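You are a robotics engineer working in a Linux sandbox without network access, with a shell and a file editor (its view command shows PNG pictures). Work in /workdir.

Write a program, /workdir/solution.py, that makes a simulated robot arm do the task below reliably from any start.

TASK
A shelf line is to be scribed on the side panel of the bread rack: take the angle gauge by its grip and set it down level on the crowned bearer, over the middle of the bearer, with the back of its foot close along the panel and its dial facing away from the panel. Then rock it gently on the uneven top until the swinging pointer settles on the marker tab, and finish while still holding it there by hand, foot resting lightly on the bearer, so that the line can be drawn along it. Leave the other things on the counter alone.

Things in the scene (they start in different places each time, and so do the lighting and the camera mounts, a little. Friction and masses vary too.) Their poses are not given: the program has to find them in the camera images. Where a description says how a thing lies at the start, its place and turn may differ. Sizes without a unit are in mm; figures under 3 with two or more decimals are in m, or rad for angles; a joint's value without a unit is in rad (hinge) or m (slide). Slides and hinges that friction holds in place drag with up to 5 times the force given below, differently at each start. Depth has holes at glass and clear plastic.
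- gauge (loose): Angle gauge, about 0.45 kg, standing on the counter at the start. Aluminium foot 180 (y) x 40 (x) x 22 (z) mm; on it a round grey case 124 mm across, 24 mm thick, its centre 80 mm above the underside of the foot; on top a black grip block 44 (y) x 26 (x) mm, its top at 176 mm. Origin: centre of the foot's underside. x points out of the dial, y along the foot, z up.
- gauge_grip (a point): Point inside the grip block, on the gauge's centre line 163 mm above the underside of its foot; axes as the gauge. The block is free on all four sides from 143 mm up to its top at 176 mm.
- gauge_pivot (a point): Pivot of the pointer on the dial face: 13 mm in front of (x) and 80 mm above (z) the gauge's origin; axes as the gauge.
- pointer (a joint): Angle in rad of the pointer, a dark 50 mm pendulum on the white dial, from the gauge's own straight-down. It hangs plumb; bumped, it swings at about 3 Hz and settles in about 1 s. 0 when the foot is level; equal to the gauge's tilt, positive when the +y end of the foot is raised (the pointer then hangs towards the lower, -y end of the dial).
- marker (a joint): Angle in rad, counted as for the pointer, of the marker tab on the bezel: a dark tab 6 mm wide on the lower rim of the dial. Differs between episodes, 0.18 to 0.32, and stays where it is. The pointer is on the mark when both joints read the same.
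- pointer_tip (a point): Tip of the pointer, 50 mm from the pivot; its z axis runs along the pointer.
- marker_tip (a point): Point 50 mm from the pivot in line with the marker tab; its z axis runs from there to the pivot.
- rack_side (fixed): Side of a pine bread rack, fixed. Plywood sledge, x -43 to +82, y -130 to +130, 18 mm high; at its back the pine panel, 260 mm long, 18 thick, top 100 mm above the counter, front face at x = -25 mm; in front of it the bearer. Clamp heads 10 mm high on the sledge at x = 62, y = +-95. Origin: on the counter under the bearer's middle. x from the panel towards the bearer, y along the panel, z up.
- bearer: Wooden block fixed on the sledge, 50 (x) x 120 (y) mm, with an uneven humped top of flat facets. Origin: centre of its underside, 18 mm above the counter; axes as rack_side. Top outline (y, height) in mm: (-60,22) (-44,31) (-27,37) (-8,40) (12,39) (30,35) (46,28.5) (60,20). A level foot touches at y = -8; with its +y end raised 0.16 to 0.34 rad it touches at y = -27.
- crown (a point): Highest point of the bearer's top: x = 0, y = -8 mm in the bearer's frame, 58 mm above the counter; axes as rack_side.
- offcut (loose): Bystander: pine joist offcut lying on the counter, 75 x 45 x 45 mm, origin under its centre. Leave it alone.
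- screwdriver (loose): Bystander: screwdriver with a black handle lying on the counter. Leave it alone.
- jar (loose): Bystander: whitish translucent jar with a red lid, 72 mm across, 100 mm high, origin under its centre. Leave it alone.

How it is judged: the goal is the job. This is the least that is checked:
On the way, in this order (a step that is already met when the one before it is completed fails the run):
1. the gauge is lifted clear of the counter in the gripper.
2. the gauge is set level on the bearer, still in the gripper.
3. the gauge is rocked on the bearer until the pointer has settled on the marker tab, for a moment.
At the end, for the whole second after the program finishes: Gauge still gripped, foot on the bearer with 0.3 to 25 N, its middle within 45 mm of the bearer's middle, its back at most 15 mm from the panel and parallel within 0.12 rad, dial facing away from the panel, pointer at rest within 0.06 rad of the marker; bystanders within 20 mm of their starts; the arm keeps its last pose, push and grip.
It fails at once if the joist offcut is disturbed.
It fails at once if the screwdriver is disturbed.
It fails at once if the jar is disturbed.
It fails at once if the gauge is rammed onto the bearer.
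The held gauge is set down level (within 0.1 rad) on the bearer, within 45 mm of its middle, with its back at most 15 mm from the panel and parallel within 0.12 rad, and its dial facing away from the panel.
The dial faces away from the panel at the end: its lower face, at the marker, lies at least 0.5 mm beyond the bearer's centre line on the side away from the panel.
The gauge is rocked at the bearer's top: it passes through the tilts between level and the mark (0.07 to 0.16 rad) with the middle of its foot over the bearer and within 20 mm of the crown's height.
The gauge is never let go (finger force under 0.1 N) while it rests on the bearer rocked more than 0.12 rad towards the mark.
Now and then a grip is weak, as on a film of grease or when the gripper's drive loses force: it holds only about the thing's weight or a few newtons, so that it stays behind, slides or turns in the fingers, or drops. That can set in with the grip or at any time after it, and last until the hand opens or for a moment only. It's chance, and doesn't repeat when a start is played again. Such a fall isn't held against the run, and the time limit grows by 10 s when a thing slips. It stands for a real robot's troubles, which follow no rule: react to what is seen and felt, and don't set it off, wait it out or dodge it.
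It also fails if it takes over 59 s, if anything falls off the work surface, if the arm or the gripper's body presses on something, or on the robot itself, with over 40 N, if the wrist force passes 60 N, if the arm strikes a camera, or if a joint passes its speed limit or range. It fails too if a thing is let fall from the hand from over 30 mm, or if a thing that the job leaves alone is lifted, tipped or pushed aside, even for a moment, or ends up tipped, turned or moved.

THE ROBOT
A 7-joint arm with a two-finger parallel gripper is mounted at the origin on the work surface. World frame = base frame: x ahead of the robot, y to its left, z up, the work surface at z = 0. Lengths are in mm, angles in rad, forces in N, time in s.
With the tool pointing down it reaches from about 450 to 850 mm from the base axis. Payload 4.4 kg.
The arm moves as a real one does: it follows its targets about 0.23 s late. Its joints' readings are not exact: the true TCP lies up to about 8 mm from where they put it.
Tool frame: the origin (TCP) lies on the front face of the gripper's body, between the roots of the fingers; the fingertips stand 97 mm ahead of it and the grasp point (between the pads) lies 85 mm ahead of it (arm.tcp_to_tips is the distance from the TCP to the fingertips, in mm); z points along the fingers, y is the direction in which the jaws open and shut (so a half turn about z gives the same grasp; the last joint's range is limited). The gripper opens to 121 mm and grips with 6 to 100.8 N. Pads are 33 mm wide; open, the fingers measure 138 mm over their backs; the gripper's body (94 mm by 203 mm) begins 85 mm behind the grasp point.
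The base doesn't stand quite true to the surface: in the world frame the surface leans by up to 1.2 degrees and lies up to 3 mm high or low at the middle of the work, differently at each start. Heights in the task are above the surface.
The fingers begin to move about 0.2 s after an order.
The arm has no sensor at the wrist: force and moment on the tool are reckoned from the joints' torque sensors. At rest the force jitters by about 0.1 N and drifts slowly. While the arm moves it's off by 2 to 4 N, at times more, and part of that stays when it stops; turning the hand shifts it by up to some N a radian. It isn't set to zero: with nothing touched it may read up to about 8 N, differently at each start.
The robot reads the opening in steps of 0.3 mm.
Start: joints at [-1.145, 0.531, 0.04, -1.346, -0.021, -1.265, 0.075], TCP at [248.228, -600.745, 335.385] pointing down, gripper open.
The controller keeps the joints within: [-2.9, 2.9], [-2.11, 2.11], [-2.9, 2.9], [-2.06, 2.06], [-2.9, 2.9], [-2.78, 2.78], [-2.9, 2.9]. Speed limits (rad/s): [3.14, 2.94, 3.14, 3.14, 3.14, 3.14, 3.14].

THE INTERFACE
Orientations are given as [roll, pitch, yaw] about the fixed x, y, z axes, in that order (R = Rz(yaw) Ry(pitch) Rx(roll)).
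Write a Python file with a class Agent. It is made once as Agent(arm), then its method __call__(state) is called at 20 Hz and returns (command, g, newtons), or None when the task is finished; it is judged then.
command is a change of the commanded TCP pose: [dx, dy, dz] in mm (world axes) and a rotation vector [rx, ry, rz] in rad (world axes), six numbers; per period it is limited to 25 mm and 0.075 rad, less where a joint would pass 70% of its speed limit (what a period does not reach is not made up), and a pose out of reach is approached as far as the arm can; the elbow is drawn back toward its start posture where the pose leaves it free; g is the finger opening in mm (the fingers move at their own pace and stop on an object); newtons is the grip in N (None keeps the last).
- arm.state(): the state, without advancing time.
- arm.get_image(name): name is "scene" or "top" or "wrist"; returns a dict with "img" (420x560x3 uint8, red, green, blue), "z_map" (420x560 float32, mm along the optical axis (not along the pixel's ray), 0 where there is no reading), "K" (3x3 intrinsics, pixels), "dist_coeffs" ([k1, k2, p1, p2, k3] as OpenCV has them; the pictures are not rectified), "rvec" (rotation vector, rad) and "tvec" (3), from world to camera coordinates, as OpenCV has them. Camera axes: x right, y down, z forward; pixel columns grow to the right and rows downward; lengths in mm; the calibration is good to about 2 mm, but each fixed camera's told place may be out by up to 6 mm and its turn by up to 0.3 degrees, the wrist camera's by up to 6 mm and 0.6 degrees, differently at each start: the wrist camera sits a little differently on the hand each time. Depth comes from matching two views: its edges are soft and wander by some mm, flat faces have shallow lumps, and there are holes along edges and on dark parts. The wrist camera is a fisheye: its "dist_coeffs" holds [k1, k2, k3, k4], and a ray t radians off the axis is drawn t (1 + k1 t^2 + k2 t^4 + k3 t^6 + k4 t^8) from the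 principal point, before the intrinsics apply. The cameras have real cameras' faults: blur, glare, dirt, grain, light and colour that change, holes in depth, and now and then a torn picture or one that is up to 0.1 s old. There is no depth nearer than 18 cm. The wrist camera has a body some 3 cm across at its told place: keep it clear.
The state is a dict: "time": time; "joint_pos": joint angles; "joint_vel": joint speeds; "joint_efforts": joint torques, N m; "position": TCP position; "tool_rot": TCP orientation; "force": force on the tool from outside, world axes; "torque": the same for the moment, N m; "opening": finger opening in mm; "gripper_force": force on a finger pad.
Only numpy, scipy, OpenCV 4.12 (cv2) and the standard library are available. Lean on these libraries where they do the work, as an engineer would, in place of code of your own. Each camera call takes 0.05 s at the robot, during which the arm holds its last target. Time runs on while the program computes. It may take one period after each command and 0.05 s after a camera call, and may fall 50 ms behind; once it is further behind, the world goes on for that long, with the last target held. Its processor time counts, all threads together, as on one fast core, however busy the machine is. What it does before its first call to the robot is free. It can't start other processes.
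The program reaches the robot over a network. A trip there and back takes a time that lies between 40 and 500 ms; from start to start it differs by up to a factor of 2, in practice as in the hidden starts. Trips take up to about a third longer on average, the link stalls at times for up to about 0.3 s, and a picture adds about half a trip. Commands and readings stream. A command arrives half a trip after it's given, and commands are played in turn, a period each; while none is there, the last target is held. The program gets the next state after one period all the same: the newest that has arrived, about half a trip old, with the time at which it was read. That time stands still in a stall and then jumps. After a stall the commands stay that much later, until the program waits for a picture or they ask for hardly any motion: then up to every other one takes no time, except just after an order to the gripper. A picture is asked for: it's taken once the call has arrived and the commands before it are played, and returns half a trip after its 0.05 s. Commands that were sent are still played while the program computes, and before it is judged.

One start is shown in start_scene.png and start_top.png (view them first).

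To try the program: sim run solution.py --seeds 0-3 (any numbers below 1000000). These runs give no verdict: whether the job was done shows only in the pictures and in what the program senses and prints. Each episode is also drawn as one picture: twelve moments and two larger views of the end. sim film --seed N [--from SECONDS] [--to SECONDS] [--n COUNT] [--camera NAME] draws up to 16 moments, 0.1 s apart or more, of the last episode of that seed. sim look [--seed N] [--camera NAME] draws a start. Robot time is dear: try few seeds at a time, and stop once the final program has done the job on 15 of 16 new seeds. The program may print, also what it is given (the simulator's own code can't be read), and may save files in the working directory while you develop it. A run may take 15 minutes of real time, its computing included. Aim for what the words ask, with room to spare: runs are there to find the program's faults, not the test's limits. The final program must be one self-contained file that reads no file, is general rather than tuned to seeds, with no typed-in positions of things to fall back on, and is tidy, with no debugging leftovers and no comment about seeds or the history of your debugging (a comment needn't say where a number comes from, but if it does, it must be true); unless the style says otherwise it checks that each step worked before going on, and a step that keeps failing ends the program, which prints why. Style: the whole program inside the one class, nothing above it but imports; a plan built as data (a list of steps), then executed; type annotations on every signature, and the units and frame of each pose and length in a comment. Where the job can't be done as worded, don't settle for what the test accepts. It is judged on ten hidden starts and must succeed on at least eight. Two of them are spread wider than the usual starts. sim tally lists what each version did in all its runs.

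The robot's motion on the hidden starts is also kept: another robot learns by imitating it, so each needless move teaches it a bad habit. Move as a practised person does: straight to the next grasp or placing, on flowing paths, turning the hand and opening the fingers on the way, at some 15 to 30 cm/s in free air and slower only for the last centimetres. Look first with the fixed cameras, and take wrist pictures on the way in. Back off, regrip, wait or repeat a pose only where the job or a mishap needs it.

View /workdir/start_scene.png

View /workdir/start_top.png

```bash
cd /workdir; ls -la; sim --help; sim run --help; sim look --help; sim film --help; nproc; python3 -c "import cv2,scipy,numpy;print(cv2.__version__,scipy.__version__,numpy.__version__)"; python3 -c "import matplotlib"
```

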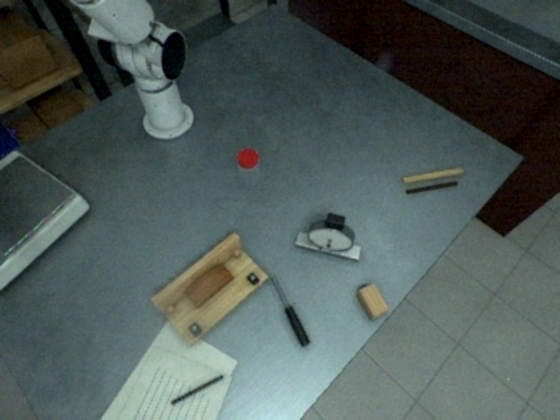

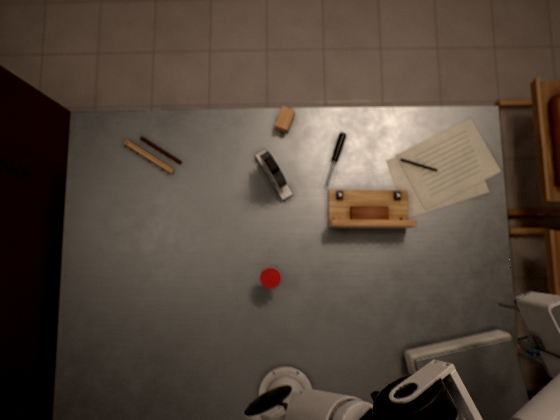

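```text
total 580
drwxr-xr-x  3 agent agent   4096 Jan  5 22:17 .
drwxr-xr-x 23 root  root    4096 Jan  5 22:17 ..
drwxr-xr-x  2 agent agent   4096 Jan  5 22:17 pics
-rw-r--r--  1 agent agent 305919 Jan  1  1970 start_scene.png
-rw-r--r--  1 agent agent 272929 Jan  1  1970 start_top.png
usage: sim [-h] {run,look,film,tally} ...

positional arguments:
  {run,look,film,tally}

options:
  -h, --help            show this help message and exit
usage: sim run [-h] [--seeds SEEDS] [--film] program

positional arguments:
  program

options:
  -h, --help     show this help message and exit
  --seeds SEEDS
  --film
usage: sim look [-h] [--seed SEED] [--camera CAMERA]

options:
  -h, --help       show this help message and exit
  --seed SEED
  --camera CAMERA
usage: sim film [-h] [--seed SEED] [--from START] [--to STOP] [--n N]
                [--camera CAMERA]

options:
  -h, --help       show this help message and exit
  --seed SEED
  --from START
  --to STOP
  --n N
  --camera CAMERA
4
4.12.0 1.16.1 2.3.5
Traceback (most recent call last):
  File "<string>", line 1, in <module>
    import matplotlib
ModuleNotFoundError: No module named 'matplotlib'
```

```bash
cd /workdir; for s in 1 2 3 4 5 6; do sim look --seed $s; done; sim look --seed 1 --camera wrist; ls pics; sim tally
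```

```text
picture: /workdir/pics/look_1.png
picture: /workdir/pics/look_2.png
picture: /workdir/pics/look_3.png
picture: /workdir/pics/look_4.png
picture: /workdir/pics/look_5.png
picture: /workdir/pics/look_6.png
picture: /workdir/pics/look_7.png
look_1.png
look_2.png
look_3.png
look_4.png
look_5.png
look_6.png
look_7.png
no runs yet
```

```bash
cd /workdir; python3 -c "
import cv2,numpy as np
a=[cv2.imread(f'pics/look_{i}.png') for i in range(1,8)]
print([x.shape for x in a])
cv2.imwrite('m.png',np.vstack([np.hstack(a[0:3]),np.hstack(a[3:6])]))"
```

View /workdir/m.png

View /workdir/pics/look_7.png

```text
[(420, 560, 3), (420, 560, 3), (420, 560, 3), (420, 560, 3), (420, 560, 3), (420, 560, 3), (420, 560, 3)]
```

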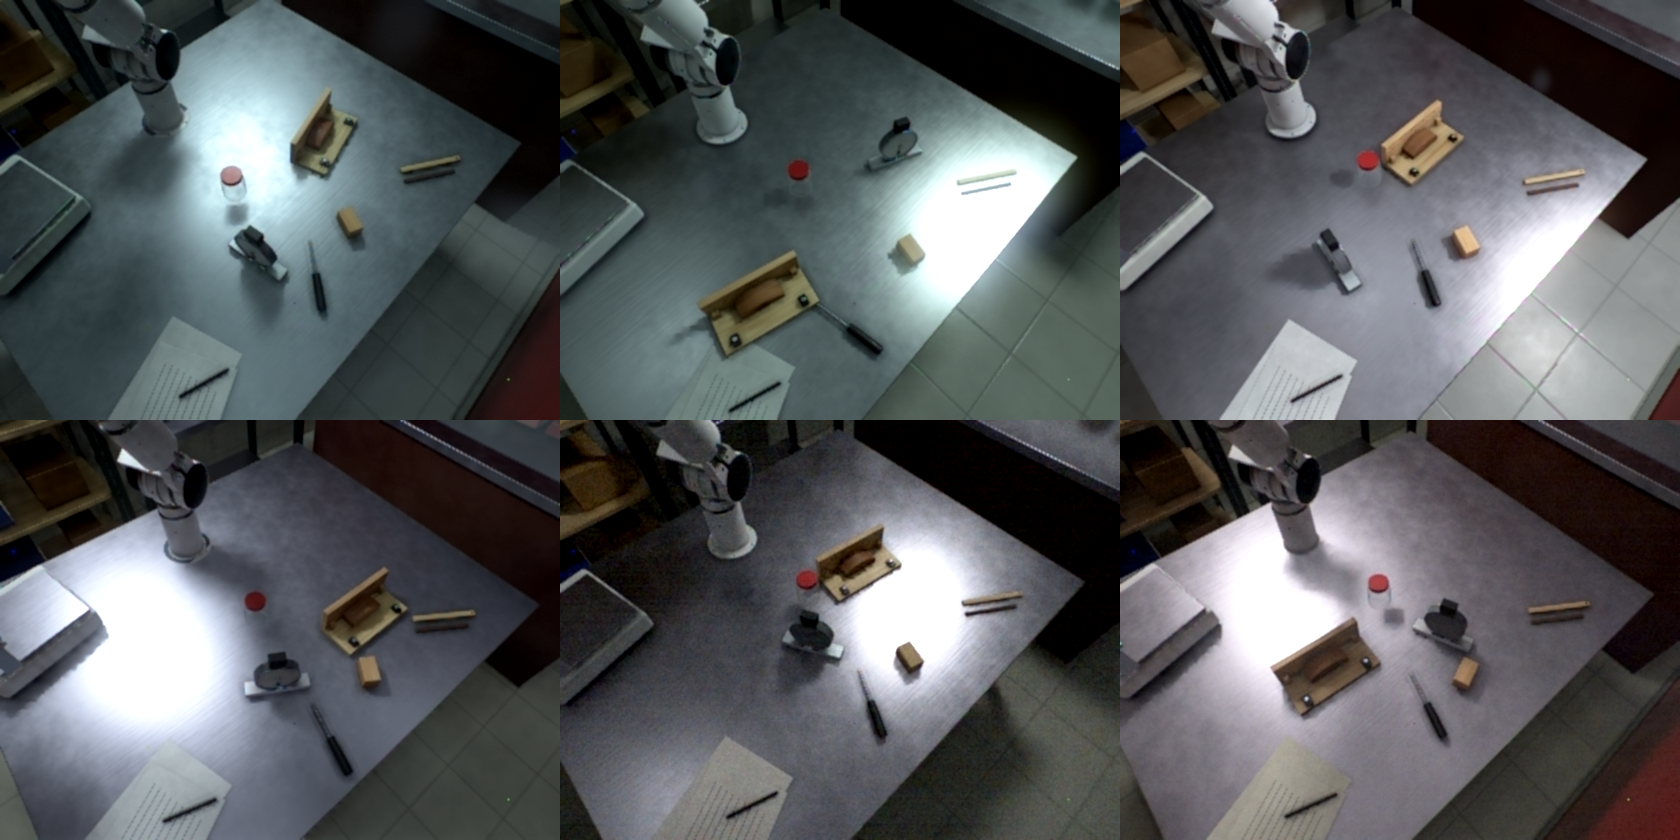

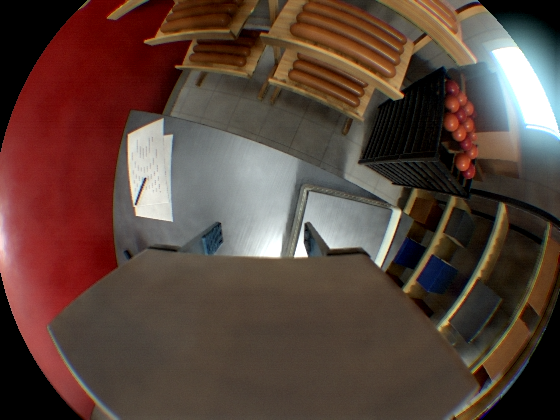

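```bash
cd /workdir; mkdir -p data; cat > probe0.py <<'E'
import pickle,time,numpy as np,os
class Agent:
    def __init__(s,arm): s.arm=arm
    def __call__(s,st):
        d={'st':st}
        for n in ('scene','top','wrist'):
            d[n]=s.arm.get_image(n); print(n,s.arm.state()['time'])
        d['scene2']=s.arm.get_image('scene')
        k=int(abs(d['top']['tvec'][0]*1000))
        pickle.dump(d,open(f'/workdir/data/p_{k}.pkl','wb'))
        print('key',k,st,s.arm.tcp_to_tips, dir(s.arm))
        return None
E
time sim run probe0.py --seeds 0-11; ls data
```

```text
seed 0: ran (1.92 s)
  peaks (forces smoothed over 0.04 s; joint_speed as a share of its limit): {'wrist_N': 0.04, 'joint_speed': 0.0}
  printed:
    scene 0.125
    top 0.275
    wrist 0.4333
    key 27688 {'time': 0.0, 'joint_pos': array([-1.14469407,  0.53120889,  0.04036998, -1.34649059, -0.02127057,
           -1.26502291,  0.07540299]), 'joint_vel': array([-1.39544770e-03, -4.89523752e-04, -1.15742365e-03,  2.45979175e-04,
            4.97292568e-04,  1.52317936e-03,  6.44905126e-05]), 'joint_efforts': array([ -2.44486754, -52.53647986,  -3.9991493 ,  19.50190924,
            -2.03590985,   0.63829466,   0.16347427]), 'position': array([ 248.17810352, -600.46251822,  335.10549525]), 'tool_rot': array([-3.14147934e+00,  7.18219927e-04, -1.17886695e+00]), 'force': array([ 2.17523503,  2.8664663 , -4.71748842]), 'torque': array([ 0.4635967 , -0.14349076,  0.12423035]), 'gripper_force': 0.0, 'opening': 121.24199999999999} 96.9 ['Unreachable', '__class__', '__delattr__', '__dict__', '__dir__', '__doc__', '__eq__', '__format__', '__ge__', '__getattribute__', '__getstate__', '__gt__', '__hash__', '__init__', '__init_subclass__', '__le__', '__lt__', '__module__', '__ne__', '__new__', '__reduce__', '__reduce_ex__', '__repr__', '__setattr__', '__sizeof__', '__str__', '__subclasshook__', '__weakref__', 'get_image', 'state', 'tcp_to_tips']
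seed 1: ran (1.77 s)
  peaks (forces smoothed over 0.04 s; joint_speed as a share of its limit): {'wrist_N': 0.04, 'joint_speed': 0.0}
  printed:
    scene 0.1
    top 0.2167
    wrist 0.3333
    key 41113 {'time': 0.0, 'joint_pos': array([-1.14471957,  0.53188046,  0.04035563, -1.34649077, -0.02128276,
           -1.26501393,  0.07539918]), 'joint_vel': array([-1.03684327e-03, -7.43700102e-05,  1.34955688e-03,  5.61431024e-04,
            1.36198577e-03,  1.99846435e-03,  4.53855812e-04]), 'joint_efforts': array([ 1.55763100e+00, -4.75098267e+01, -1.43074298e+00,  1.64878910e+01,
           -7.34645864e-01, -4.12983307e-01,  7.61800975e-03]), 'position': array([ 248.16683664, -600.50393104,  334.67067312]), 'tool_rot': array([-3.14152048e+00,  1.37950638e-03, -1.17889738e+00]), 'force': array([ 0.06374631, -3.66978916, -1.24175217]), 'torque': array([ 0.01603399, -0.00333945, -0.02217266]), 'gripper_force': 0.0, 'opening': 121.24199999999999} 96.9 ['Unreachable', '__class__', '__delattr__', '__dict__', '__dir__', '__doc__', '__eq__', '__format__', '__ge__', '__getattribute__', '__getstate__', '__gt__', '__hash__', '__init__', '__init_subclass__', '__le__', '__lt__', '__module__', '__ne__', '__new__', '__reduce__', '__reduce_ex__', '__repr__', '__setattr__', '__sizeof__', '__str__', '__subclasshook__', '__weakref__', 'get_image', 'state', 'tcp_to_tips']
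seed 2: ran (1.89 s)
  peaks (forces smoothed over 0.04 s; joint_speed as a share of its limit): {'wrist_N': 0.02, 'joint_speed': 0.0}
  printed:
    scene 0.1167
    top 0.2583
    wrist 0.4083
    key 6075 {'time': 0.0, 'joint_pos': array([-1.14468346,  0.53121074,  0.040371  , -1.34649133, -0.02126845,
           -1.26501743,  0.07540048]), 'joint_vel': array([ 0.00092827,  0.00058973,  0.00062412, -0.00045268,  0.00082586,
            0.0003623 ,  0.00019556]), 'joint_efforts': array([-3.02625708e-01, -5.22334024e+01, -2.55953050e+00,  1.83750541e+01,
           -1.51785238e+00, -4.73728228e-02,  3.65728085e-02]), 'position': array([ 248.18609831, -600.46063894,  335.10385014]), 'tool_rot': array([-3.14147651e+00,  7.15518233e-04, -1.17885358e+00]), 'force': array([-0.17438733, -0.62795266, -4.29780935]), 'torque': array([ 0.12044738, -0.31600437,  0.03853431]), 'gripper_force': 0.0, 'opening': 121.24199999999999} 96.9 ['Unreachable', '__class__', '__delattr__', '__dict__', '__dir__', '__doc__', '__eq__', '__format__', '__ge__', '__getattribute__', '__getstate__', '__gt__', '__hash__', '__init__', '__init_subclass__', '__le__', '__lt__', '__module__', '__ne__', '__new__', '__reduce__', '__reduce_ex__', '__repr__', '__setattr__', '__sizeof__', '__str__', '__subclasshook__', '__weakref__', 'get_image', 'state', 'tcp_to_tips']
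seed 3: ran (1.76 s)
  peaks (forces smoothed over 0.04 s; joint_speed as a share of its limit): {'wrist_N': 0.03, 'joint_speed': 0.0}
  printed:
    scene 0.1
    top 0.2083
    wrist 0.325
    key 35267 {'time': 0.0, 'joint_pos': array([-1.14467313,  0.53121032,  0.04037843, -1.34648659, -0.02125446,
           -1.2650079 ,  0.07540127]), 'joint_vel': array([ 2.61596446e-04,  5.31128780e-04, -2.67221742e-04, -1.07810550e-03,
            4.15656069e-05, -4.06265439e-04,  8.93788175e-05]), 'joint_efforts': array([ -2.36098151, -49.01161386,  -3.39034334,  16.11662591,
            -1.34818158,  -0.07140269,   0.11219156]), 'position': array([ 248.20142099, -600.45923996,  335.10486171]), 'tool_rot': array([-3.14145839e+00,  7.02001713e-04, -1.17884194e+00]), 'force': array([1.63789476, 0.61606819, 1.36913993]), 'torque': array([-0.02041224, -0.11971537,  0.06421498]), 'gripper_force': 0.0, 'opening': 121.24199999999999} 96.9 ['Unreachable', '__class__', '__delattr__', '__dict__', '__dir__', '__doc__', '__eq__', '__format__', '__ge__', '__getattribute__', '__getstate__', '__gt__', '__hash__', '__init__', '__init_subclass__', '__le__', '__lt__', '__module__', '__ne__', '__new__', '__reduce__', '__reduce_ex__', '__repr__', '__setattr__', '__sizeof__', '__str__', '__subclasshook__', '__weakref__', 'get_image', 'state', 'tcp_to_tips']
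seed 4: ran (1.81 s)
  peaks (forces smoothed over 0.04 s; joint_speed as a share of its limit): {'wrist_N': 0.02, 'joint_speed': 0.0}
  printed:
    scene 0.1
    top 0.2333
    wrist 0.3583
    key 15118 {'time': 0.0, 'joint_pos': array([-1.14471545,  0.53188388,  0.0403589 , -1.34582734, -0.02128005,
           -1.26501164,  0.07539706]), 'joint_vel': array([-3.72151831e-04, -5.17943530e-04, -3.75384761e-04,  7.40121571e-04,
            2.73406514e-04, -4.26478670e-05, -5.31569486e-05]), 'joint_efforts': array([  3.46835628, -46.96888829,   0.55414105,  19.13905204,
             0.29217023,   0.40267387,   0.17388711]), 'position': array([ 248.28500581, -600.74202068,  334.92114495]), 'tool_rot': array([-3.14147048e+00,  7.19165164e-04, -1.17890266e+00]), 'force': array([-4.78248819, -0.96641579, -1.12104967]), 'torque': array([-0.16660714,  0.66493287,  0.20399161]), 'gripper_force': 0.0, 'opening': 121.24199999999999} 96.9 ['Unreachable', '__class__', '__delattr__', '__dict__', '__dir__', '__doc__', '__eq__', '__format__', '__ge__', '__getattribute__', '__getstate__', '__gt__', '__hash__', '__init__', '__init_subclass__', '__le__', '__lt__', '__module__', '__ne__', '__new__', '__reduce__', '__reduce_ex__', '__repr__', '__setattr__', '__sizeof__', '__str__', '__subclasshook__', '__weakref__', 'get_image', 'state', 'tcp_to_tips']
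seed 5: ran (1.79 s)
  peaks (forces smoothed over 0.04 s; joint_speed as a share of its limit): {'wrist_N': 0.03, 'joint_speed': 0.0}
  printed:
    scene 0.1
    top 0.2167
    wrist 0.3417
    key 27884 {'time': 0.0, 'joint_pos': array([-1.14468692,  0.53187345,  0.04036839, -1.34583153, -0.02126752,
           -1.26502597,  0.0753964 ]), 'joint_vel': array([-6.82986746e-04, -1.08766864e-03,  3.61253837e-04,  9.80667682e-05,
            6.03543404e-04, -1.22288354e-03, -6.92286951e-04]), 'joint_efforts': array([  0.66392822, -45.83118546,  -1.34012462,  16.90291744,
            -0.47909803,  -1.31214248,  -0.32146144]), 'position': array([ 248.30729493, -600.72641282,  334.92521561]), 'tool_rot': array([-3.14145477e+00,  7.28278748e-04, -1.17886897e+00]), 'force': array([ 0.10919035, -3.17260236, -0.81803551]), 'torque': array([-1.11550371,  0.0601642 , -0.36462081]), 'gripper_force': 0.0, 'opening': 121.24199999999999} 96.9 ['Unreachable', '__class__', '__delattr__', '__dict__', '__dir__', '__doc__', '__eq__', '__format__', '__ge__', '__getattribute__', '__getstate__', '__gt__', '__hash__', '__init__', '__init_subclass__', '__le__', '__lt__', '__module__', '__ne__', '__new__', '__reduce__', '__reduce_ex__', '__repr__', '__setattr__', '__sizeof__', '__str__', '__subclasshook__', '__weakref__', 'get_image', 'state', 'tcp_to_tips']
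seed 6: ran (1.77 s)
  peaks (forces smoothed over 0.04 s; joint_speed as a share of its limit): {'wrist_N': 0.02, 'joint_speed': 0.0}
  printed:
    scene 0.1
    top 0.2167
    wrist 0.3333
    key 43240 {'time': 0.0, 'joint_pos': array([-1.14471562,  0.53120839,  0.04035768, -1.34649123, -0.0212829 ,
           -1.26501558,  0.07539962]), 'joint_vel': array([ 3.32479367e-05, -5.51214095e-04,  3.45477937e-05,  2.92113121e-04,
           -9.42609886e-05, -2.78092638e-04,  7.32008234e-04]), 'joint_efforts': array([  0.68865544, -49.08943309,  -1.31063325,  18.52921633,
            -1.52296454,   1.35230379,  -0.67069099]), 'position': array([ 248.1566629 , -600.47279459,  335.10681814]), 'tool_rot': array([-3.14149676e+00,  7.09947863e-04, -1.17889202e+00]), 'force': array([-0.95359731,  4.23169189,  0.36240147]), 'torque': array([ 0.65153596,  0.20578245, -0.67558558]), 'gripper_force': 0.0, 'opening': 121.24199999999999} 96.9 ['Unreachable', '__class__', '__delattr__', '__dict__', '__dir__', '__doc__', '__eq__', '__format__', '__ge__', '__getattribute__', '__getstate__', '__gt__', '__hash__', '__init__', '__init_subclass__', '__le__', '__lt__', '__module__', '__ne__', '__new__', '__reduce__', '__reduce_ex__', '__repr__', '__setattr__', '__sizeof__', '__str__', '__subclasshook__', '__weakref__', 'get_image', 'state', 'tcp_to_tips']
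seed 7: ran (1.82 s)
  peaks (forces smoothed over 0.04 s; joint_speed as a share of its limit): {'wrist_N': 0.02, 'joint_speed': 0.0}
  printed:
    scene 0.1083
    top 0.2333
    wrist 0.3667
    key 19550 {'time': 0.0, 'joint_pos': array([-1.14467871,  0.53187765,  0.04037374, -1.34649406, -0.02126154,
           -1.26502136,  0.07539973]), 'joint_vel': array([ 1.28484103e-05,  1.46284196e-04,  1.03785970e-03, -8.87555802e-04,
            3.72031991e-04,  7.78426265e-04, -3.43664169e-04]), 'joint_efforts': array([ -0.66525212, -46.02456157,  -2.40121792,  15.70873356,
            -0.99917435,  -0.77678582,  -0.10729641]), 'position': array([ 248.20421996, -600.48527971,  334.66926523]), 'tool_rot': array([-3.14149183e+00,  1.38922891e-03, -1.17884776e+00]), 'force': array([ 0.97160714, -2.89377727,  0.164096  ]), 'torque': array([-0.34375389, -0.11594649, -0.12963017]), 'gripper_force': 0.0, 'opening': 121.24199999999999} 96.9 ['Unreachable', '__class__', '__delattr__', '__dict__', '__dir__', '__doc__', '__eq__', '__format__', '__ge__', '__getattribute__', '__getstate__', '__gt__', '__hash__', '__init__', '__init_subclass__', '__le__', '__lt__', '__module__', '__ne__', '__new__', '__reduce__', '__reduce_ex__', '__repr__', '__setattr__', '__sizeof__', '__str__', '__subclasshook__', '__weakref__', 'get_image', 'state', 'tcp_to_tips']
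seed 8: ran (1.96 s)
  peaks (forces smoothed over 0.04 s; joint_speed as a share of its limit): {'wrist_N': 0.03, 'joint_speed': 0.0}
  printed:
    scene 0.125
    top 0.2917
    wrist 0.4583
    key 32695 {'time': 0.0, 'joint_pos': array([-1.14470901,  0.53188222,  0.04035821, -1.34648634, -0.02127605,
           -1.2650082 ,  0.07540125]), 'joint_vel': array([ 2.10730145e-05,  7.72932382e-05,  1.50047608e-04,  2.12034645e-04,
            4.42752072e-04, -6.95689467e-04, -9.80644392e-04]), 'joint_efforts': array([ 7.44021452e-01, -4.47060276e+01, -1.67929510e+00,  1.57219921e+01,
           -9.03770954e-01,  1.59840671e-01,  2.07230943e-02]), 'position': array([ 248.17759368, -600.50315437,  334.6707593 ]), 'tool_rot': array([-3.14151212e+00,  1.37165558e-03, -1.17888876e+00]), 'force': array([-0.37332298, -0.67369485,  2.9518858 ]), 'torque': array([ 0.24844096, -0.04956067,  0.00954764]), 'gripper_force': 0.0, 'opening': 121.24199999999999} 96.9 ['Unreachable', '__class__', '__delattr__', '__dict__', '__dir__', '__doc__', '__eq__', '__format__', '__ge__', '__getattribute__', '__getstate__', '__gt__', '__hash__', '__init__', '__init_subclass__', '__le__', '__lt__', '__module__', '__ne__', '__new__', '__reduce__', '__reduce_ex__', '__repr__', '__setattr__', '__sizeof__', '__str__', '__subclasshook__', '__weakref__', 'get_image', 'state', 'tcp_to_tips']
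seed 9: ran (1.97 s)
  peaks (forces smoothed over 0.04 s; joint_speed as a share of its limit): {'wrist_N': 0.03, 'joint_speed': 0.0}
  printed:
    scene 0.125
    top 0.3
    wrist 0.4667
    key 16205 {'time': 0.0, 'joint_pos': array([-1.1447181 ,  0.53120862,  0.04035976, -1.3458266 , -0.02128445,
           -1.26500852,  0.07540029]), 'joint_vel': array([-3.62348720e-04, -2.01162947e-04,  4.06925634e-05, -7.37409701e-04,
            7.86673484e-05,  7.61982162e-04,  2.12058308e-05]), 'joint_efforts': array([  1.63466341, -50.73672138,  -1.17465736,  18.63126322,
            -0.75825085,  -0.11303355,   0.08127901]), 'position': array([ 248.26992901, -600.71458074,  335.36025833]), 'tool_rot': array([-3.14145086e+00,  4.01655700e-05, -1.17890647e+00]), 'force': array([-1.40410237, -0.87459077, -1.34461251]), 'torque': array([-0.08954178,  0.00407231,  0.09908309]), 'gripper_force': 0.0, 'opening': 121.24199999999999} 96.9 ['Unreachable', '__class__', '__delattr__', '__dict__', '__dir__', '__doc__', '__eq__', '__format__', '__ge__', '__getattribute__', '__getstate__', '__gt__', '__hash__', '__init__', '__init_subclass__', '__le__', '__lt__', '__module__', '__ne__', '__new__', '__reduce__', '__reduce_ex__', '__repr__', '__setattr__', '__sizeof__', '__str__', '__subclasshook__', '__weakref__', 'get_image', 'state', 'tcp_to_tips']
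seed 10: ran (1.81 s)
  peaks (forces smoothed over 0.04 s; joint_speed as a share of its limit): {'wrist_N': 0.03, 'joint_speed': 0.0}
  printed:
    scene 0.1
    top 0.2333
    wrist 0.3583
    key 26083 {'time': 0.0, 'joint_pos': array([-1.14470964,  0.53121262,  0.04035903, -1.34649021, -0.02127806,
           -1.26502223,  0.07539838]), 'joint_vel': array([ 0.00085813, -0.00036631,  0.0004148 ,  0.00038013,  0.00016095,
           -0.00041226, -0.00026116]), 'joint_efforts': array([ -0.94583353, -46.35173391,  -1.78190834,  16.77440618,
            -0.98263654,   0.69377536,  -1.05490156]), 'position': array([ 248.16150098, -600.46937395,  335.10415594]), 'tool_rot': array([-3.14149206e+00,  7.20164436e-04, -1.17888510e+00]), 'force': array([1.60364357, 5.527209  , 3.21837046]), 'torque': array([-0.35069352,  0.69864293, -1.02884324]), 'gripper_force': 0.0, 'opening': 121.24199999999999} 96.9 ['Unreachable', '__class__', '__delattr__', '__dict__', '__dir__', '__doc__', '__eq__', '__format__', '__ge__', '__getattribute__', '__getstate__', '__gt__', '__hash__', '__init__', '__init_subclass__', '__le__', '__lt__', '__module__', '__ne__', '__new__', '__reduce__', '__reduce_ex__', '__repr__', '__setattr__', '__sizeof__', '__str__', '__subclasshook__', '__weakref__', 'get_image', 'state', 'tcp_to_tips']
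seed 11: ran (1.85 s)
  peaks (forces smoothed over 0.04 s; joint_speed as a share of its limit): {'wrist_N': 0.03, 'joint_speed': 0.0}
  printed:
    scene 0.1083
    top 0.25
    wrist 0.3917
    key 428 {'time': 0.0, 'joint_pos': array([-1.1446941 ,  0.53121059,  0.04036604, -1.34583467, -0.02126852,
           -1.26500134,  0.07539989]), 'joint_vel': array([-0.00107541, -0.00125596, -0.00038619, -0.00038504, -0.0001092 ,
           -0.00102163, -0.00071409]), 'joint_efforts': array([ 9.94248537e-01, -5.13184410e+01, -1.43753824e+00,  1.99233424e+01,
           -1.06667386e+00,  4.23044588e-01, -2.10713718e-02]), 'position': array([ 248.29088638, -600.70459012,  335.3547973 ]), 'tool_rot': array([-3.14143261e+00,  4.42805889e-05, -1.17888129e+00]), 'force': array([-2.52765429,  1.95397555, -2.38769375]), 'torque': array([ 0.06357372,  0.02014608, -0.0472595 ]), 'gripper_force': 0.0, 'opening': 121.24199999999999} 96.9 ['Unreachable', '__class__', '__delattr__', '__dict__', '__dir__', '__doc__', '__eq__', '__format__', '__ge__', '__getattribute__', '__getstate__', '__gt__', '__hash__', '__init__', '__init_subclass__', '__le__', '__lt__', '__module__', '__ne__', '__new__', '__reduce__', '__reduce_ex__', '__repr__', '__setattr__', '__sizeof__', '__str__', '__subclasshook__', '__weakref__', 'get_image', 'state', 'tcp_to_tips']
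12 run
p_15118.pkl
p_16205.pkl
p_19550.pkl
p_26083.pkl
p_27688.pkl
p_27884.pkl
p_32695.pkl
p_35267.pkl
p_41113.pkl
p_428.pkl
p_43240.pkl
p_6075.pkl

real	0m10.262s
user	0m0.023s
sys	0m0.005s
```

```bash
cd /workdir/data; i=0; for k in 27688 41113 6075 35267 15118 27884 43240 19550 32695 16205 26083 428; do mv p_$k.pkl s$i.pkl; i=$((i+1)); done; cd ..
cat > u.py <<'E'
import pickle,numpy as np,cv2
from scipy.spatial.transform import Rotation as Ro
np.set_printoptions(precision=3,suppress=True,linewidth=160)
def load(i): return pickle.load(open(f'data/s{i}.pkl','rb'))
def cloud(im,fish=False):
    u,v=np.meshgrid(np.arange(560.),np.arange(420.))
    p=np.stack([u,v],-1).reshape(-1,1,2)
    f=cv2.fisheye.undistortPoints if fish else cv2.undistortPoints
    n=f(p,np.array(im['K']),np.array(im['dist_coeffs'])).reshape(420,560,2)
    z=im['z_map'];c=np.dstack([n*z[...,None],z])
    R=cv2.Rodrigues(np.array(im['rvec']))[0]
    return (c-im['tvec'])@R
E
python3 -c "
from u import *
for i in (0,1,2):
  d=load(i);st=d['st']
  for n in ('scene','top','wrist'):
    im=d[n];R=cv2.Rodrigues(np.array(im['rvec']))[0];C=-R.T@im['tvec']
    print(n,np.array(im['K']).ravel(),im['dist_coeffs'],C,R[2],im.keys())
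  Rt=Ro.from_euler('xyz',st['tool_rot']).as_matrix()
  print('in tool',Rt.T@(C-st['position']));print(Rt.T@R.T)
rows=[]
for i in (0,2,5):
  d=load(i);r=[]
  for n in ('scene','top'):
    P=cloud(d[n]);h=cv2.applyColorMap(np.clip((P[...,2]+20)*1.2,0,255).astype('uint8'),cv2.COLORMAP_TURBO);h[d[n]['z_map']==0]=0
    r.append(h)
  r.append(d['top']['img'][...,::-1])
  rows.append(np.hstack(r))
cv2.imwrite('m.png',np.vstack(rows))
cv2.imwrite('m2.png',np.vstack([np.hstack([load(i*4+j)['top']['img'][60:400,80:500,::-1] for j in range(4)]) for i in range(3)]))
"
```

View /workdir/m.png

View /workdir/m2.png

```text
scene [373.263   0.    279.5     0.    373.263 209.5     0.      0.      1.   ] [-0.05  0.06  0.    0.    0.  ] [ 937.743 -399.641  974.15 ] [-0.373  0.369 -0.851] dict_keys(['img', 'z_map', 'K', 'dist_coeffs', 'rvec', 'tvec'])
top [378.099   0.    283.572   0.    377.621 209.751   0.      0.      1.   ] [-0.056  0.064  0.001  0.001 -0.021] [ 436.959  -37.255 1267.606] [ 0.114  0.013 -0.993] dict_keys(['img', 'z_map', 'K', 'dist_coeffs', 'rvec', 'tvec'])
wrist [156.164   0.    281.396   0.    156.164 211.483   0.      0.      1.   ] [ 0.072 -0.027  0.003 -0.   ] [ 256.348 -685.845  450.137] [-0.095  0.232 -0.968] dict_keys(['img', 'z_map', 'K', 'dist_coeffs', 'rvec', 'tvec'])
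in tool [  81.947   25.05  -115.093]
[[-0.001 -0.968 -0.25 ]
 [ 1.    -0.001 -0.   ]
 [ 0.    -0.25   0.968]]
scene [373.263   0.    279.5     0.    373.263 209.5     0.      0.      1.   ] [-0.05  0.06  0.    0.    0.  ] [ 937.677 -366.957  970.53 ] [-0.352  0.34  -0.872] dict_keys(['img', 'z_map', 'K', 'dist_coeffs', 'rvec', 'tvec'])
top [378.099   0.    283.572   0.    377.621 209.751   0.      0.      1.   ] [-0.056  0.064  0.001  0.001 -0.021] [ 456.539   -1.102 1248.81 ] [ 0.102 -0.025 -0.994] dict_keys(['img', 'z_map', 'K', 'dist_coeffs', 'rvec', 'tvec'])
wrist [156.164   0.    281.396   0.    156.164 211.483   0.      0.      1.   ] [ 0.072 -0.027  0.003 -0.   ] [ 256.362 -685.958  449.64 ] [-0.095  0.232 -0.968] dict_keys(['img', 'z_map', 'K', 'dist_coeffs', 'rvec', 'tvec'])
in tool [  81.947   25.057 -115.084]
[[-0.001 -0.968 -0.25 ]
 [ 1.    -0.001 -0.   ]
 [ 0.    -0.25   0.968]]
scene [373.263   0.    279.5     0.    373.263 209.5     0.      0.      1.   ] [-0.05  0.06  0.    0.    0.  ] [ 906.51  -375.97   966.045] [-0.344  0.379 -0.859] dict_keys(['img', 'z_map', 'K', 'dist_coeffs', 'rvec', 'tvec'])
top [378.099   0.    283.572   0.    377.621 209.751   0.      0.      1.   ] [-0.056  0.064  0.001  0.001 -0.021] [ 429.293  -48.439 1246.767] [ 0.115  0.045 -0.992] dict_keys(['img', 'z_map', 'K', 'dist_coeffs', 'rvec', 'tvec'])
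wrist [156.164   0.    281.396   0.    156.164 211.483   0.      0.      1.   ] [ 0.072 -0.027  0.003 -0.   ] [ 256.341 -685.856  450.129] [-0.095  0.232 -0.968] dict_keys(['img', 'z_map', 'K', 'dist_coeffs', 'rvec', 'tvec'])
in tool [  81.952   25.07  -115.087]
[[-0.001 -0.968 -0.25 ]
 [ 1.    -0.001 -0.   ]
 [ 0.    -0.25   0.968]]
```

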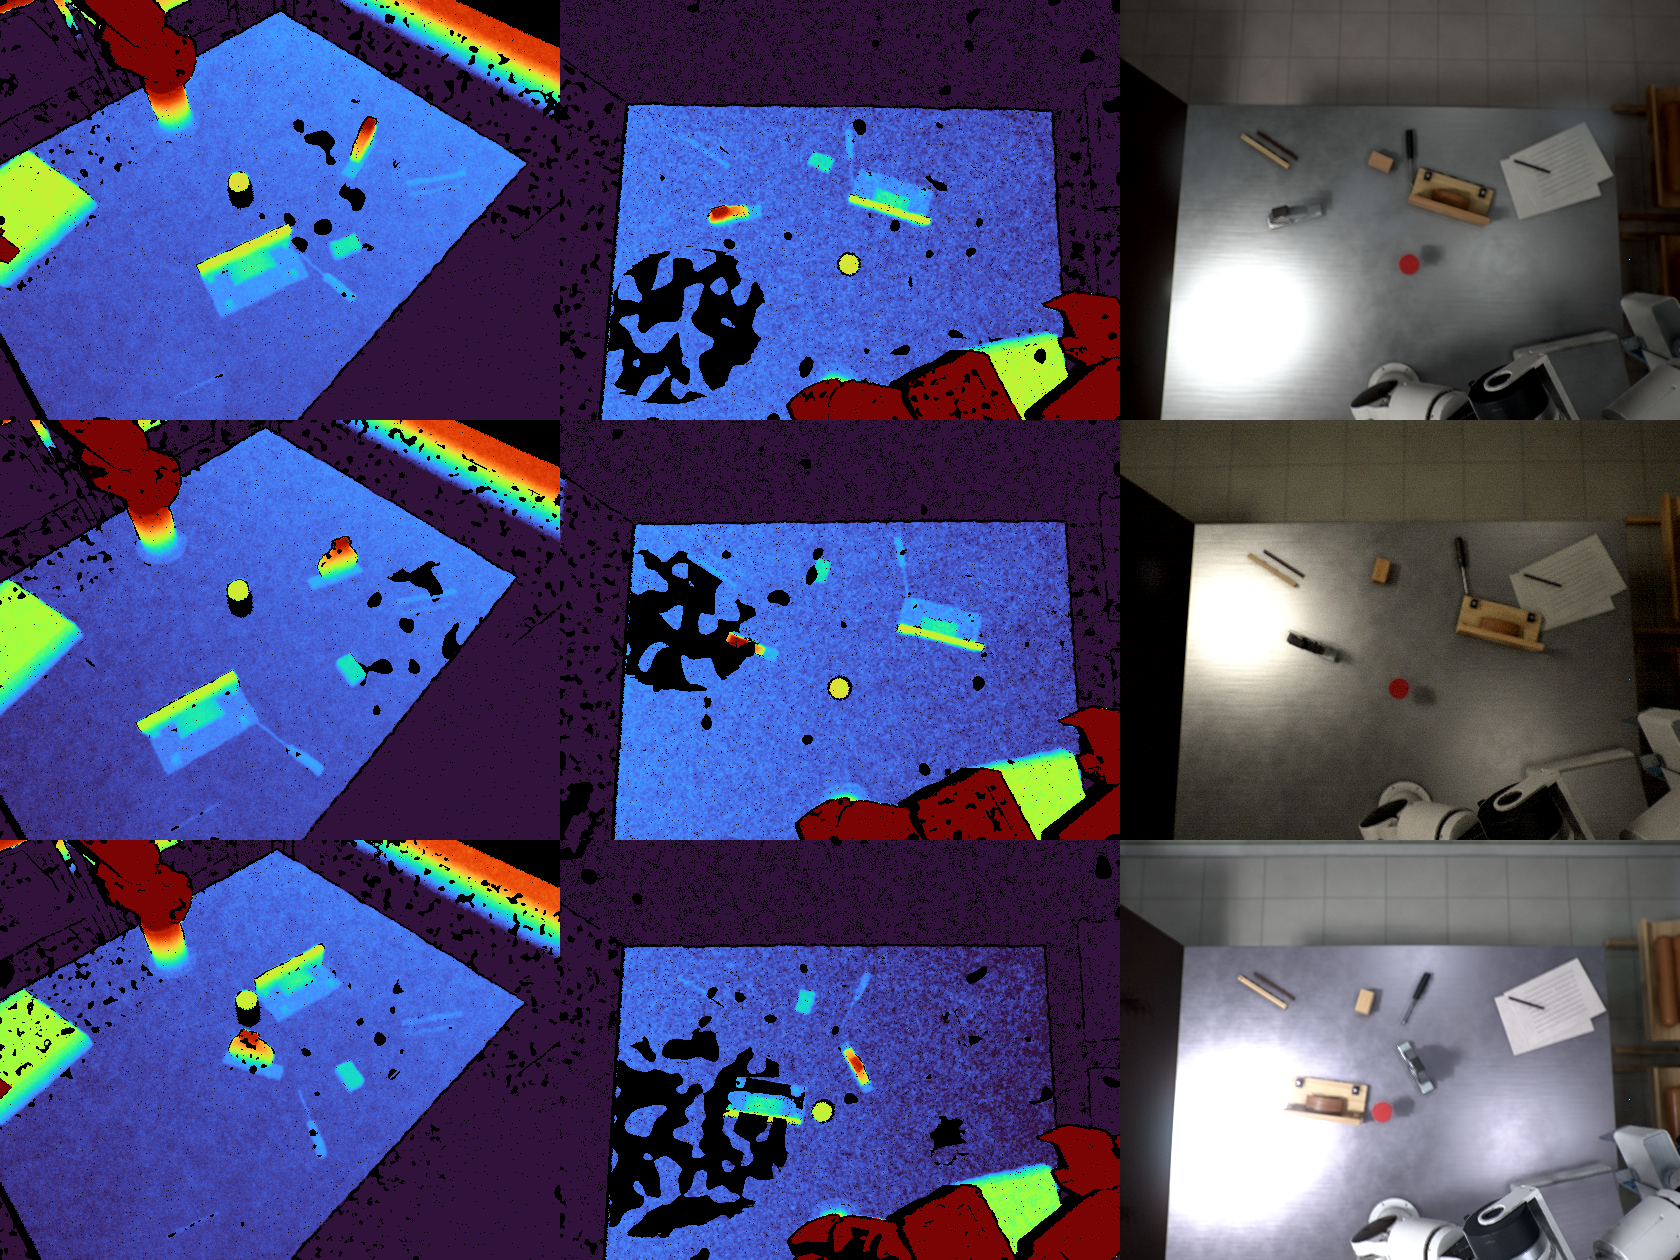

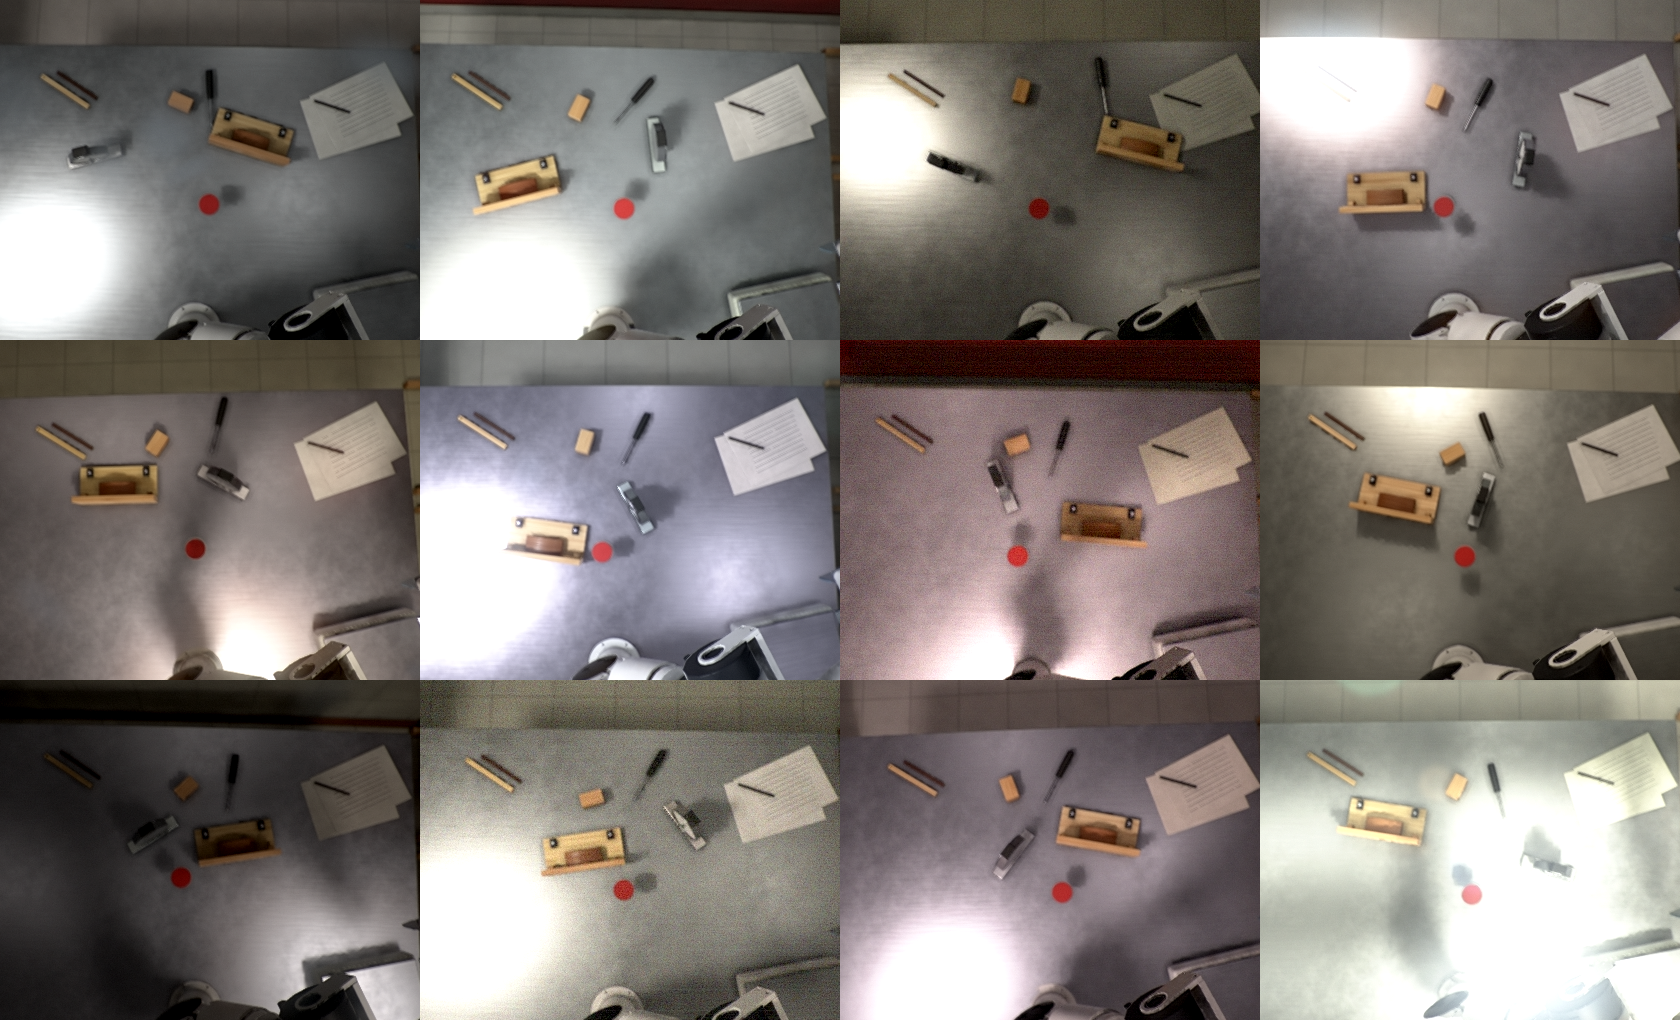

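```bash
cd /workdir; cat > per.py <<'E'
import numpy as np, cv2
from scipy.spatial.transform import Rotation
from scipy.optimize import least_squares
from scipy import ndimage
class Per:
    OUT=np.array([(-60,22),(-44,31),(-27,37),(-8,40),(12,39),(30,35),(46,28.5),(60,20)])+[0,18]
    rays={}
    @staticmethod
    def pose(p=(0,0,0),r=(0,0,0)):
        T=np.eye(4);T[:3,:3]=cv2.Rodrigues(np.array(r,float))[0];T[:3,3]=p;return T
    @staticmethod
    def apply(T,p): return np.asarray(p,float)@T[:3,:3].T+T[:3,3]
    def view(s,im,name):
        im=dict(im);im['name']=name
        if name not in s.rays:
            p=np.stack(np.meshgrid(np.arange(560.),np.arange(420.)),-1).reshape(-1,1,2)
            f=cv2.fisheye.undistortPoints if name=='wrist' else cv2.undistortPoints
            n=f(p,np.array(im['K']),np.array(im['dist_coeffs'])).reshape(420,560,2)
            s.rays[name]=np.dstack([n,np.ones((420,560))]).astype('f')
        im['pose']=np.linalg.inv(s.pose(im['tvec'],im['rvec']))
        r=s.rays[name];ok=(im['z_map']>0)&(np.abs(r[...,:2]).max(-1)<3)
        im['pts']=s.apply(im['pose'],r[ok]*im['z_map'][ok][:,None]);im['ok']=ok
        return im
    def project(s,v,p):
        c=s.apply(np.linalg.inv(v['pose']),p).reshape(-1,1,3)
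        f=cv2.fisheye.projectPoints if v['name']=='wrist' else cv2.projectPoints
        return f(c,np.zeros(3),np.zeros(3),np.array(v['K']),np.array(v['dist_coeffs']))[0].reshape(p.shape[:-1]+(2,)).astype('f')
    def plane(s,P):
        r=np.hypot(P[:,0],P[:,1]);P=P[(r>250)&(r<850)&(P[:,0]>150)&(abs(P[:,2])<30)][::10]
        A=np.c_[P[:,:2],np.ones(len(P))];k=np.ones(len(P),bool)
        for t in (12,7,5,5):
            c=np.linalg.lstsq(A[k],P[k,2],rcond=None)[0];k=abs(A@c-P[:,2])<t
        return s.pose((0,0,c[2]),(c[1],-c[0],0))
    @staticmethod
    def box(p,c,h):
        q=abs(p-c)-h
        return np.linalg.norm(np.maximum(q,0),axis=-1)+np.minimum(q.max(-1),0)
    def gsd(s,p):
        a=np.hypot(p[...,1],p[...,2]-80)-62;b=abs(p[...,0])-12
        case=np.hypot(np.maximum(a,0),np.maximum(b,0))+np.minimum(np.maximum(a,b),0)
        return np.minimum.reduce([case,s.box(p,(0,0,11),(20,90,11)),s.box(p,(0,0,158),(13,22,18))])
    def rsd(s,p):
        b=np.maximum(s.box(p,(0,0,30),(25,60,40)),p[...,2]-np.interp(p[...,1],*s.OUT.T))
        return np.minimum.reduce([b,s.box(p,(19.5,0,0),(62.5,130,18)),s.box(p,(-34,0,50),(9,130,50))])
    def fit(s,sd,T,P,free=(0,1,5),gates=(20,8)):
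        for g in gates:
            q=s.apply(np.linalg.inv(T),P);q=q[sd(q)<g];q=q[::max(1,len(q)//800)]
            def D(x):
                v=np.zeros(6);v[list(free)]=x;return s.pose(v[:3],v[3:]/100)
            r=least_squares(lambda x:sd(s.apply(D(x),q)),np.zeros(len(free)),loss='soft_l1',f_scale=2,max_nfev=12,xtol=1e-2,ftol=1e-4)
            T=T@np.linalg.inv(D(r.x))
        d=sd(s.apply(np.linalg.inv(T),P))
        return T,int((abs(d)<4).sum()),int((d<25).sum())
    def survey(s,vs):
        pl=[s.plane(v['pts']) for v in vs]
        C=s.pose(np.mean([p[:3,3] for p in pl],0),np.mean([cv2.Rodrigues(p[:3,:3])[0].ravel() for p in pl],0))
        Ps=[]
        for v,p in zip(vs,pl):
            q=s.apply(np.linalg.inv(p),v['pts']);r=np.hypot(q[:,0],q[:,1])
            Ps.append(q[(r>220)&(r<1000)&(q[:,0]>100)&(q[:,2]>11)&(q[:,2]<195)])
        P=np.vstack(Ps)
        def blobs(Q):
            ij=((Q[:,:2]+[0,1000])/8).astype(int);g=np.zeros((130,255),'uint8');g[ij[:,0],ij[:,1]]=1
            n,l=cv2.connectedComponents(cv2.dilate(g,np.ones((2,2),'uint8')));l=l[ij[:,0],ij[:,1]]
            return [Q[l==k] for k in range(1,n) if (l==k).sum()>30]
        def starts(B):
            vx,vy,x,y=cv2.fitLine(B[:,:2].astype('f'),cv2.DIST_HUBER,0,.01,.01).ravel()
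            return [s.pose((x,y,0),(0,0,np.arctan2(vy,vx)+k*np.pi/2)) for k in (1,-1)]
        G=max((s.fit(s.gsd,starts(B)[0],P) for B in blobs(P[P[:,2]>112]) if np.ptp(B[:,:2],axis=0).max()<150 and B[:,2].max()>130),key=lambda f:f[1]**2/f[2])
        Q=P[s.gsd(s.apply(np.linalg.inv(G[0]),P))>20]
        R=max((s.fit(s.rsd,T@s.pose((34,0,0)),Q,gates=(30,15,8)) for B in blobs(Q[(Q[:,2]>75)&(Q[:,2]<112)]) if 150<max(cv2.minAreaRect(B[:,:2].astype('f'))[1])<400 and min(cv2.minAreaRect(B[:,:2].astype('f'))[1])<130 for T in starts(B)),key=lambda f:f[1]**2/f[2])
        return C,G,R,pl,Ps
    def face(s,v,G,side,st=1.):
        y,z=np.meshgrid(np.arange(-95,95,st),np.arange(185,-10,-st))
        p=s.apply(G,np.dstack([np.full_like(y,12.5*side),y*side,z]))
        return cv2.remap(v['img'],s.project(v,p),None,cv2.INTER_CUBIC)
E
cat > t1.py <<'E'
from u import *;from per import *;import time
s=Per();rows=[]
for i in range(12):
    d=load(i);t=time.time();vs=[s.view(d[n],n) for n in('scene','top')];C,G,R,pl,Ps=s.survey(vs)
    f=lambda F:(F[0][:2,3].round(1),round(np.arctan2(F[0][1,0],F[0][0,0]),3),F[1:])
    print(i,round(time.time()-t,2),*f(G),*f(R),pl[0][:3,2]-pl[1][:3,2]);r=[]
    for v,p,P in zip(vs,pl,Ps):
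        g=s.fit(s.gsd,G[0],P);T=p@g[0];c=s.apply(np.linalg.inv(T),v['pose'][:3,3]);cs=c[0]/np.linalg.norm(c)
        print('    ',*f(g),*f(s.fit(s.rsd,R[0],P)),round(cs,2))
        im=s.face(v,T,np.sign(cs))[...,::-1].copy();cv2.putText(im,f'{i} {cs:.2f}',(0,15),0,.5,(0,255,0));r.append(im)
    rows.append(np.hstack(r))
cv2.imwrite('m.png',np.vstack([np.hstack(rows[i*4:i*4+4]) for i in range(3)]))
E
python3 t1.py
```

View /workdir/m.png

```text
0 0.28 [553.4 342.9] 0.274 (1534, 1792) [ 607.6 -172.9] -0.297 (6789, 8367) [-0.    -0.005 -0.   ]
     [553.7 343.2] 0.27 (837, 912) [ 607.4 -172.6] -0.292 (4851, 5528) 0.14
     [553.4 342.1] 0.275 (705, 880) [ 607.7 -173.3] -0.3 (1939, 2841) -0.16
1 0.21 [ 606.8 -144. ] 1.687 (1583, 2263) [451.5 298.2] 0.269 (4497, 6099) [-0.001  0.003  0.   ]
     [ 608.9 -145.3] 1.694 (1291, 1413) [453.4 296.9] 0.268 (2536, 3029) -0.25
     [ 601.4 -137.4] 1.691 (661, 848) [448.4 300.9] 0.27 (2129, 3070) 0.13
2 0.22 [513.9 311.7] 2.754 (1514, 1871) [ 569.9 -296.7] -0.246 (7198, 9261) [ 0.003 -0.002 -0.   ]
     [513.4 311.7] 2.746 (1242, 1354) [ 568.7 -296.4] -0.24 (5527, 6286) -0.5
     [521.1 309.4] 2.736 (411, 517) [ 575.2 -300.1] -0.247 (2026, 2978) -0.04
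3 0.22 [ 528.8 -218.6] 1.444 (1570, 1858) [395.9 233.4] 0.059 (4708, 6373) [-0.004 -0.003 -0.   ]
     [ 528.8 -217.2] 1.431 (970, 1064) [396.  235.1] 0.057 (2800, 3392) -0.09
     [ 529.4 -220.5] 1.422 (622, 798) [396.4 228.6] 0.057 (1954, 2980) 0.13
4 0.22 [621.4 -97.5] 2.625 (2091, 2393) [601.  255.5] 0.0 (4791, 6379) [ 0.003  0.003 -0.   ]
     [621.2 -97.6] 2.624 (1531, 1669) [599.7 255.3] 0.0 (3048, 3589) -0.4
     [621.6 -97.4] 2.62 (567, 723) [604.2 256.9] -0.005 (1843, 2793) 0.14
5 0.22 [514.9 -71.6] 2.081 (1828, 2164) [389.8 229.4] -0.125 (4109, 5396) [0.002 0.002 0.   ]
     [514.2 -72.4] 2.084 (1362, 1482) [389.  227.4] -0.127 (2927, 3483) -0.43
     [514.9 -68.8] 2.077 (502, 683) [392.4 231.9] -0.131 (1283, 1909) 0.06
6 0.23 [607.2 106.2] 1.99 (2017, 2309) [ 468.  -216.4] -0.067 (6506, 8184) [ 0.001 -0.004 -0.   ]
     [605.9 105.6] 1.99 (1525, 1637) [ 468.1 -216.3] -0.062 (4488, 5195) -0.49
     [608.6 106.6] 1.992 (503, 673) [ 468.2 -218.4] -0.077 (2034, 2992) -0.04
7 0.22 [553.1 -56.6] 1.272 (1687, 1960) [532.6 219.7] -0.166 (5004, 6468) [ 0.006 -0.002  0.   ]
     [552.8 -56. ] 1.274 (1215, 1320) [532.6 220.7] -0.163 (3281, 3840) -0.19
     [553.5 -58.9] 1.265 (485, 641) [533.6 218.7] -0.163 (1745, 2628) -0.01
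8 0.22 [565.4 149.7] 0.607 (1130, 1571) [ 528.1 -128.6] 0.175 (5770, 7474) [-0.003  0.003 -0.   ]
     [571.3 152.1] 0.558 (719, 787) [ 528.7 -128.2] 0.174 (4306, 4927) 0.04
     [561.4 151.5] 0.568 (585, 778) [ 519.8 -129.2] 0.178 (1685, 2547) -0.15
9 0.21 [ 610.6 -208.8] 2.208 (2149, 2525) [498.8 121.4] 0.152 (4846, 6541) [-0.    -0.005  0.   ]
     [ 609.4 -209.4] 2.213 (1539, 1649) [497.2 121.3] 0.153 (3188, 3734) -0.29
     [ 614.9 -206.9] 2.202 (672, 878) [504.4 121.2] 0.16 (1892, 2809) 0.19
10 0.22 [508.9 113.2] 0.897 (1291, 1689) [ 556.4 -166.2] -0.218 (6631, 8278) [-0.005  0.002  0.   ]
     [510.8 115.5] 0.893 (815, 905) [ 557.6 -164.8] -0.22 (4826, 5429) -0.09
     [506.4 111.4] 0.863 (609, 783) [ 552.5 -167.6] -0.21 (1969, 2848) -0.12
11 0.21 [ 429.8 -287.1] 2.874 (1965, 2331) [565.1 261.6] -0.172 (4535, 6026) [-0.     0.002 -0.   ]
     [ 429.8 -288.6] 2.87 (1731, 1863) [564.9 259.6] -0.174 (2988, 3573) -0.45
     [ 424.8 -282.1] 2.871 (349, 463) [564.4 266.6] -0.161 (1654, 2455) 0.04
```

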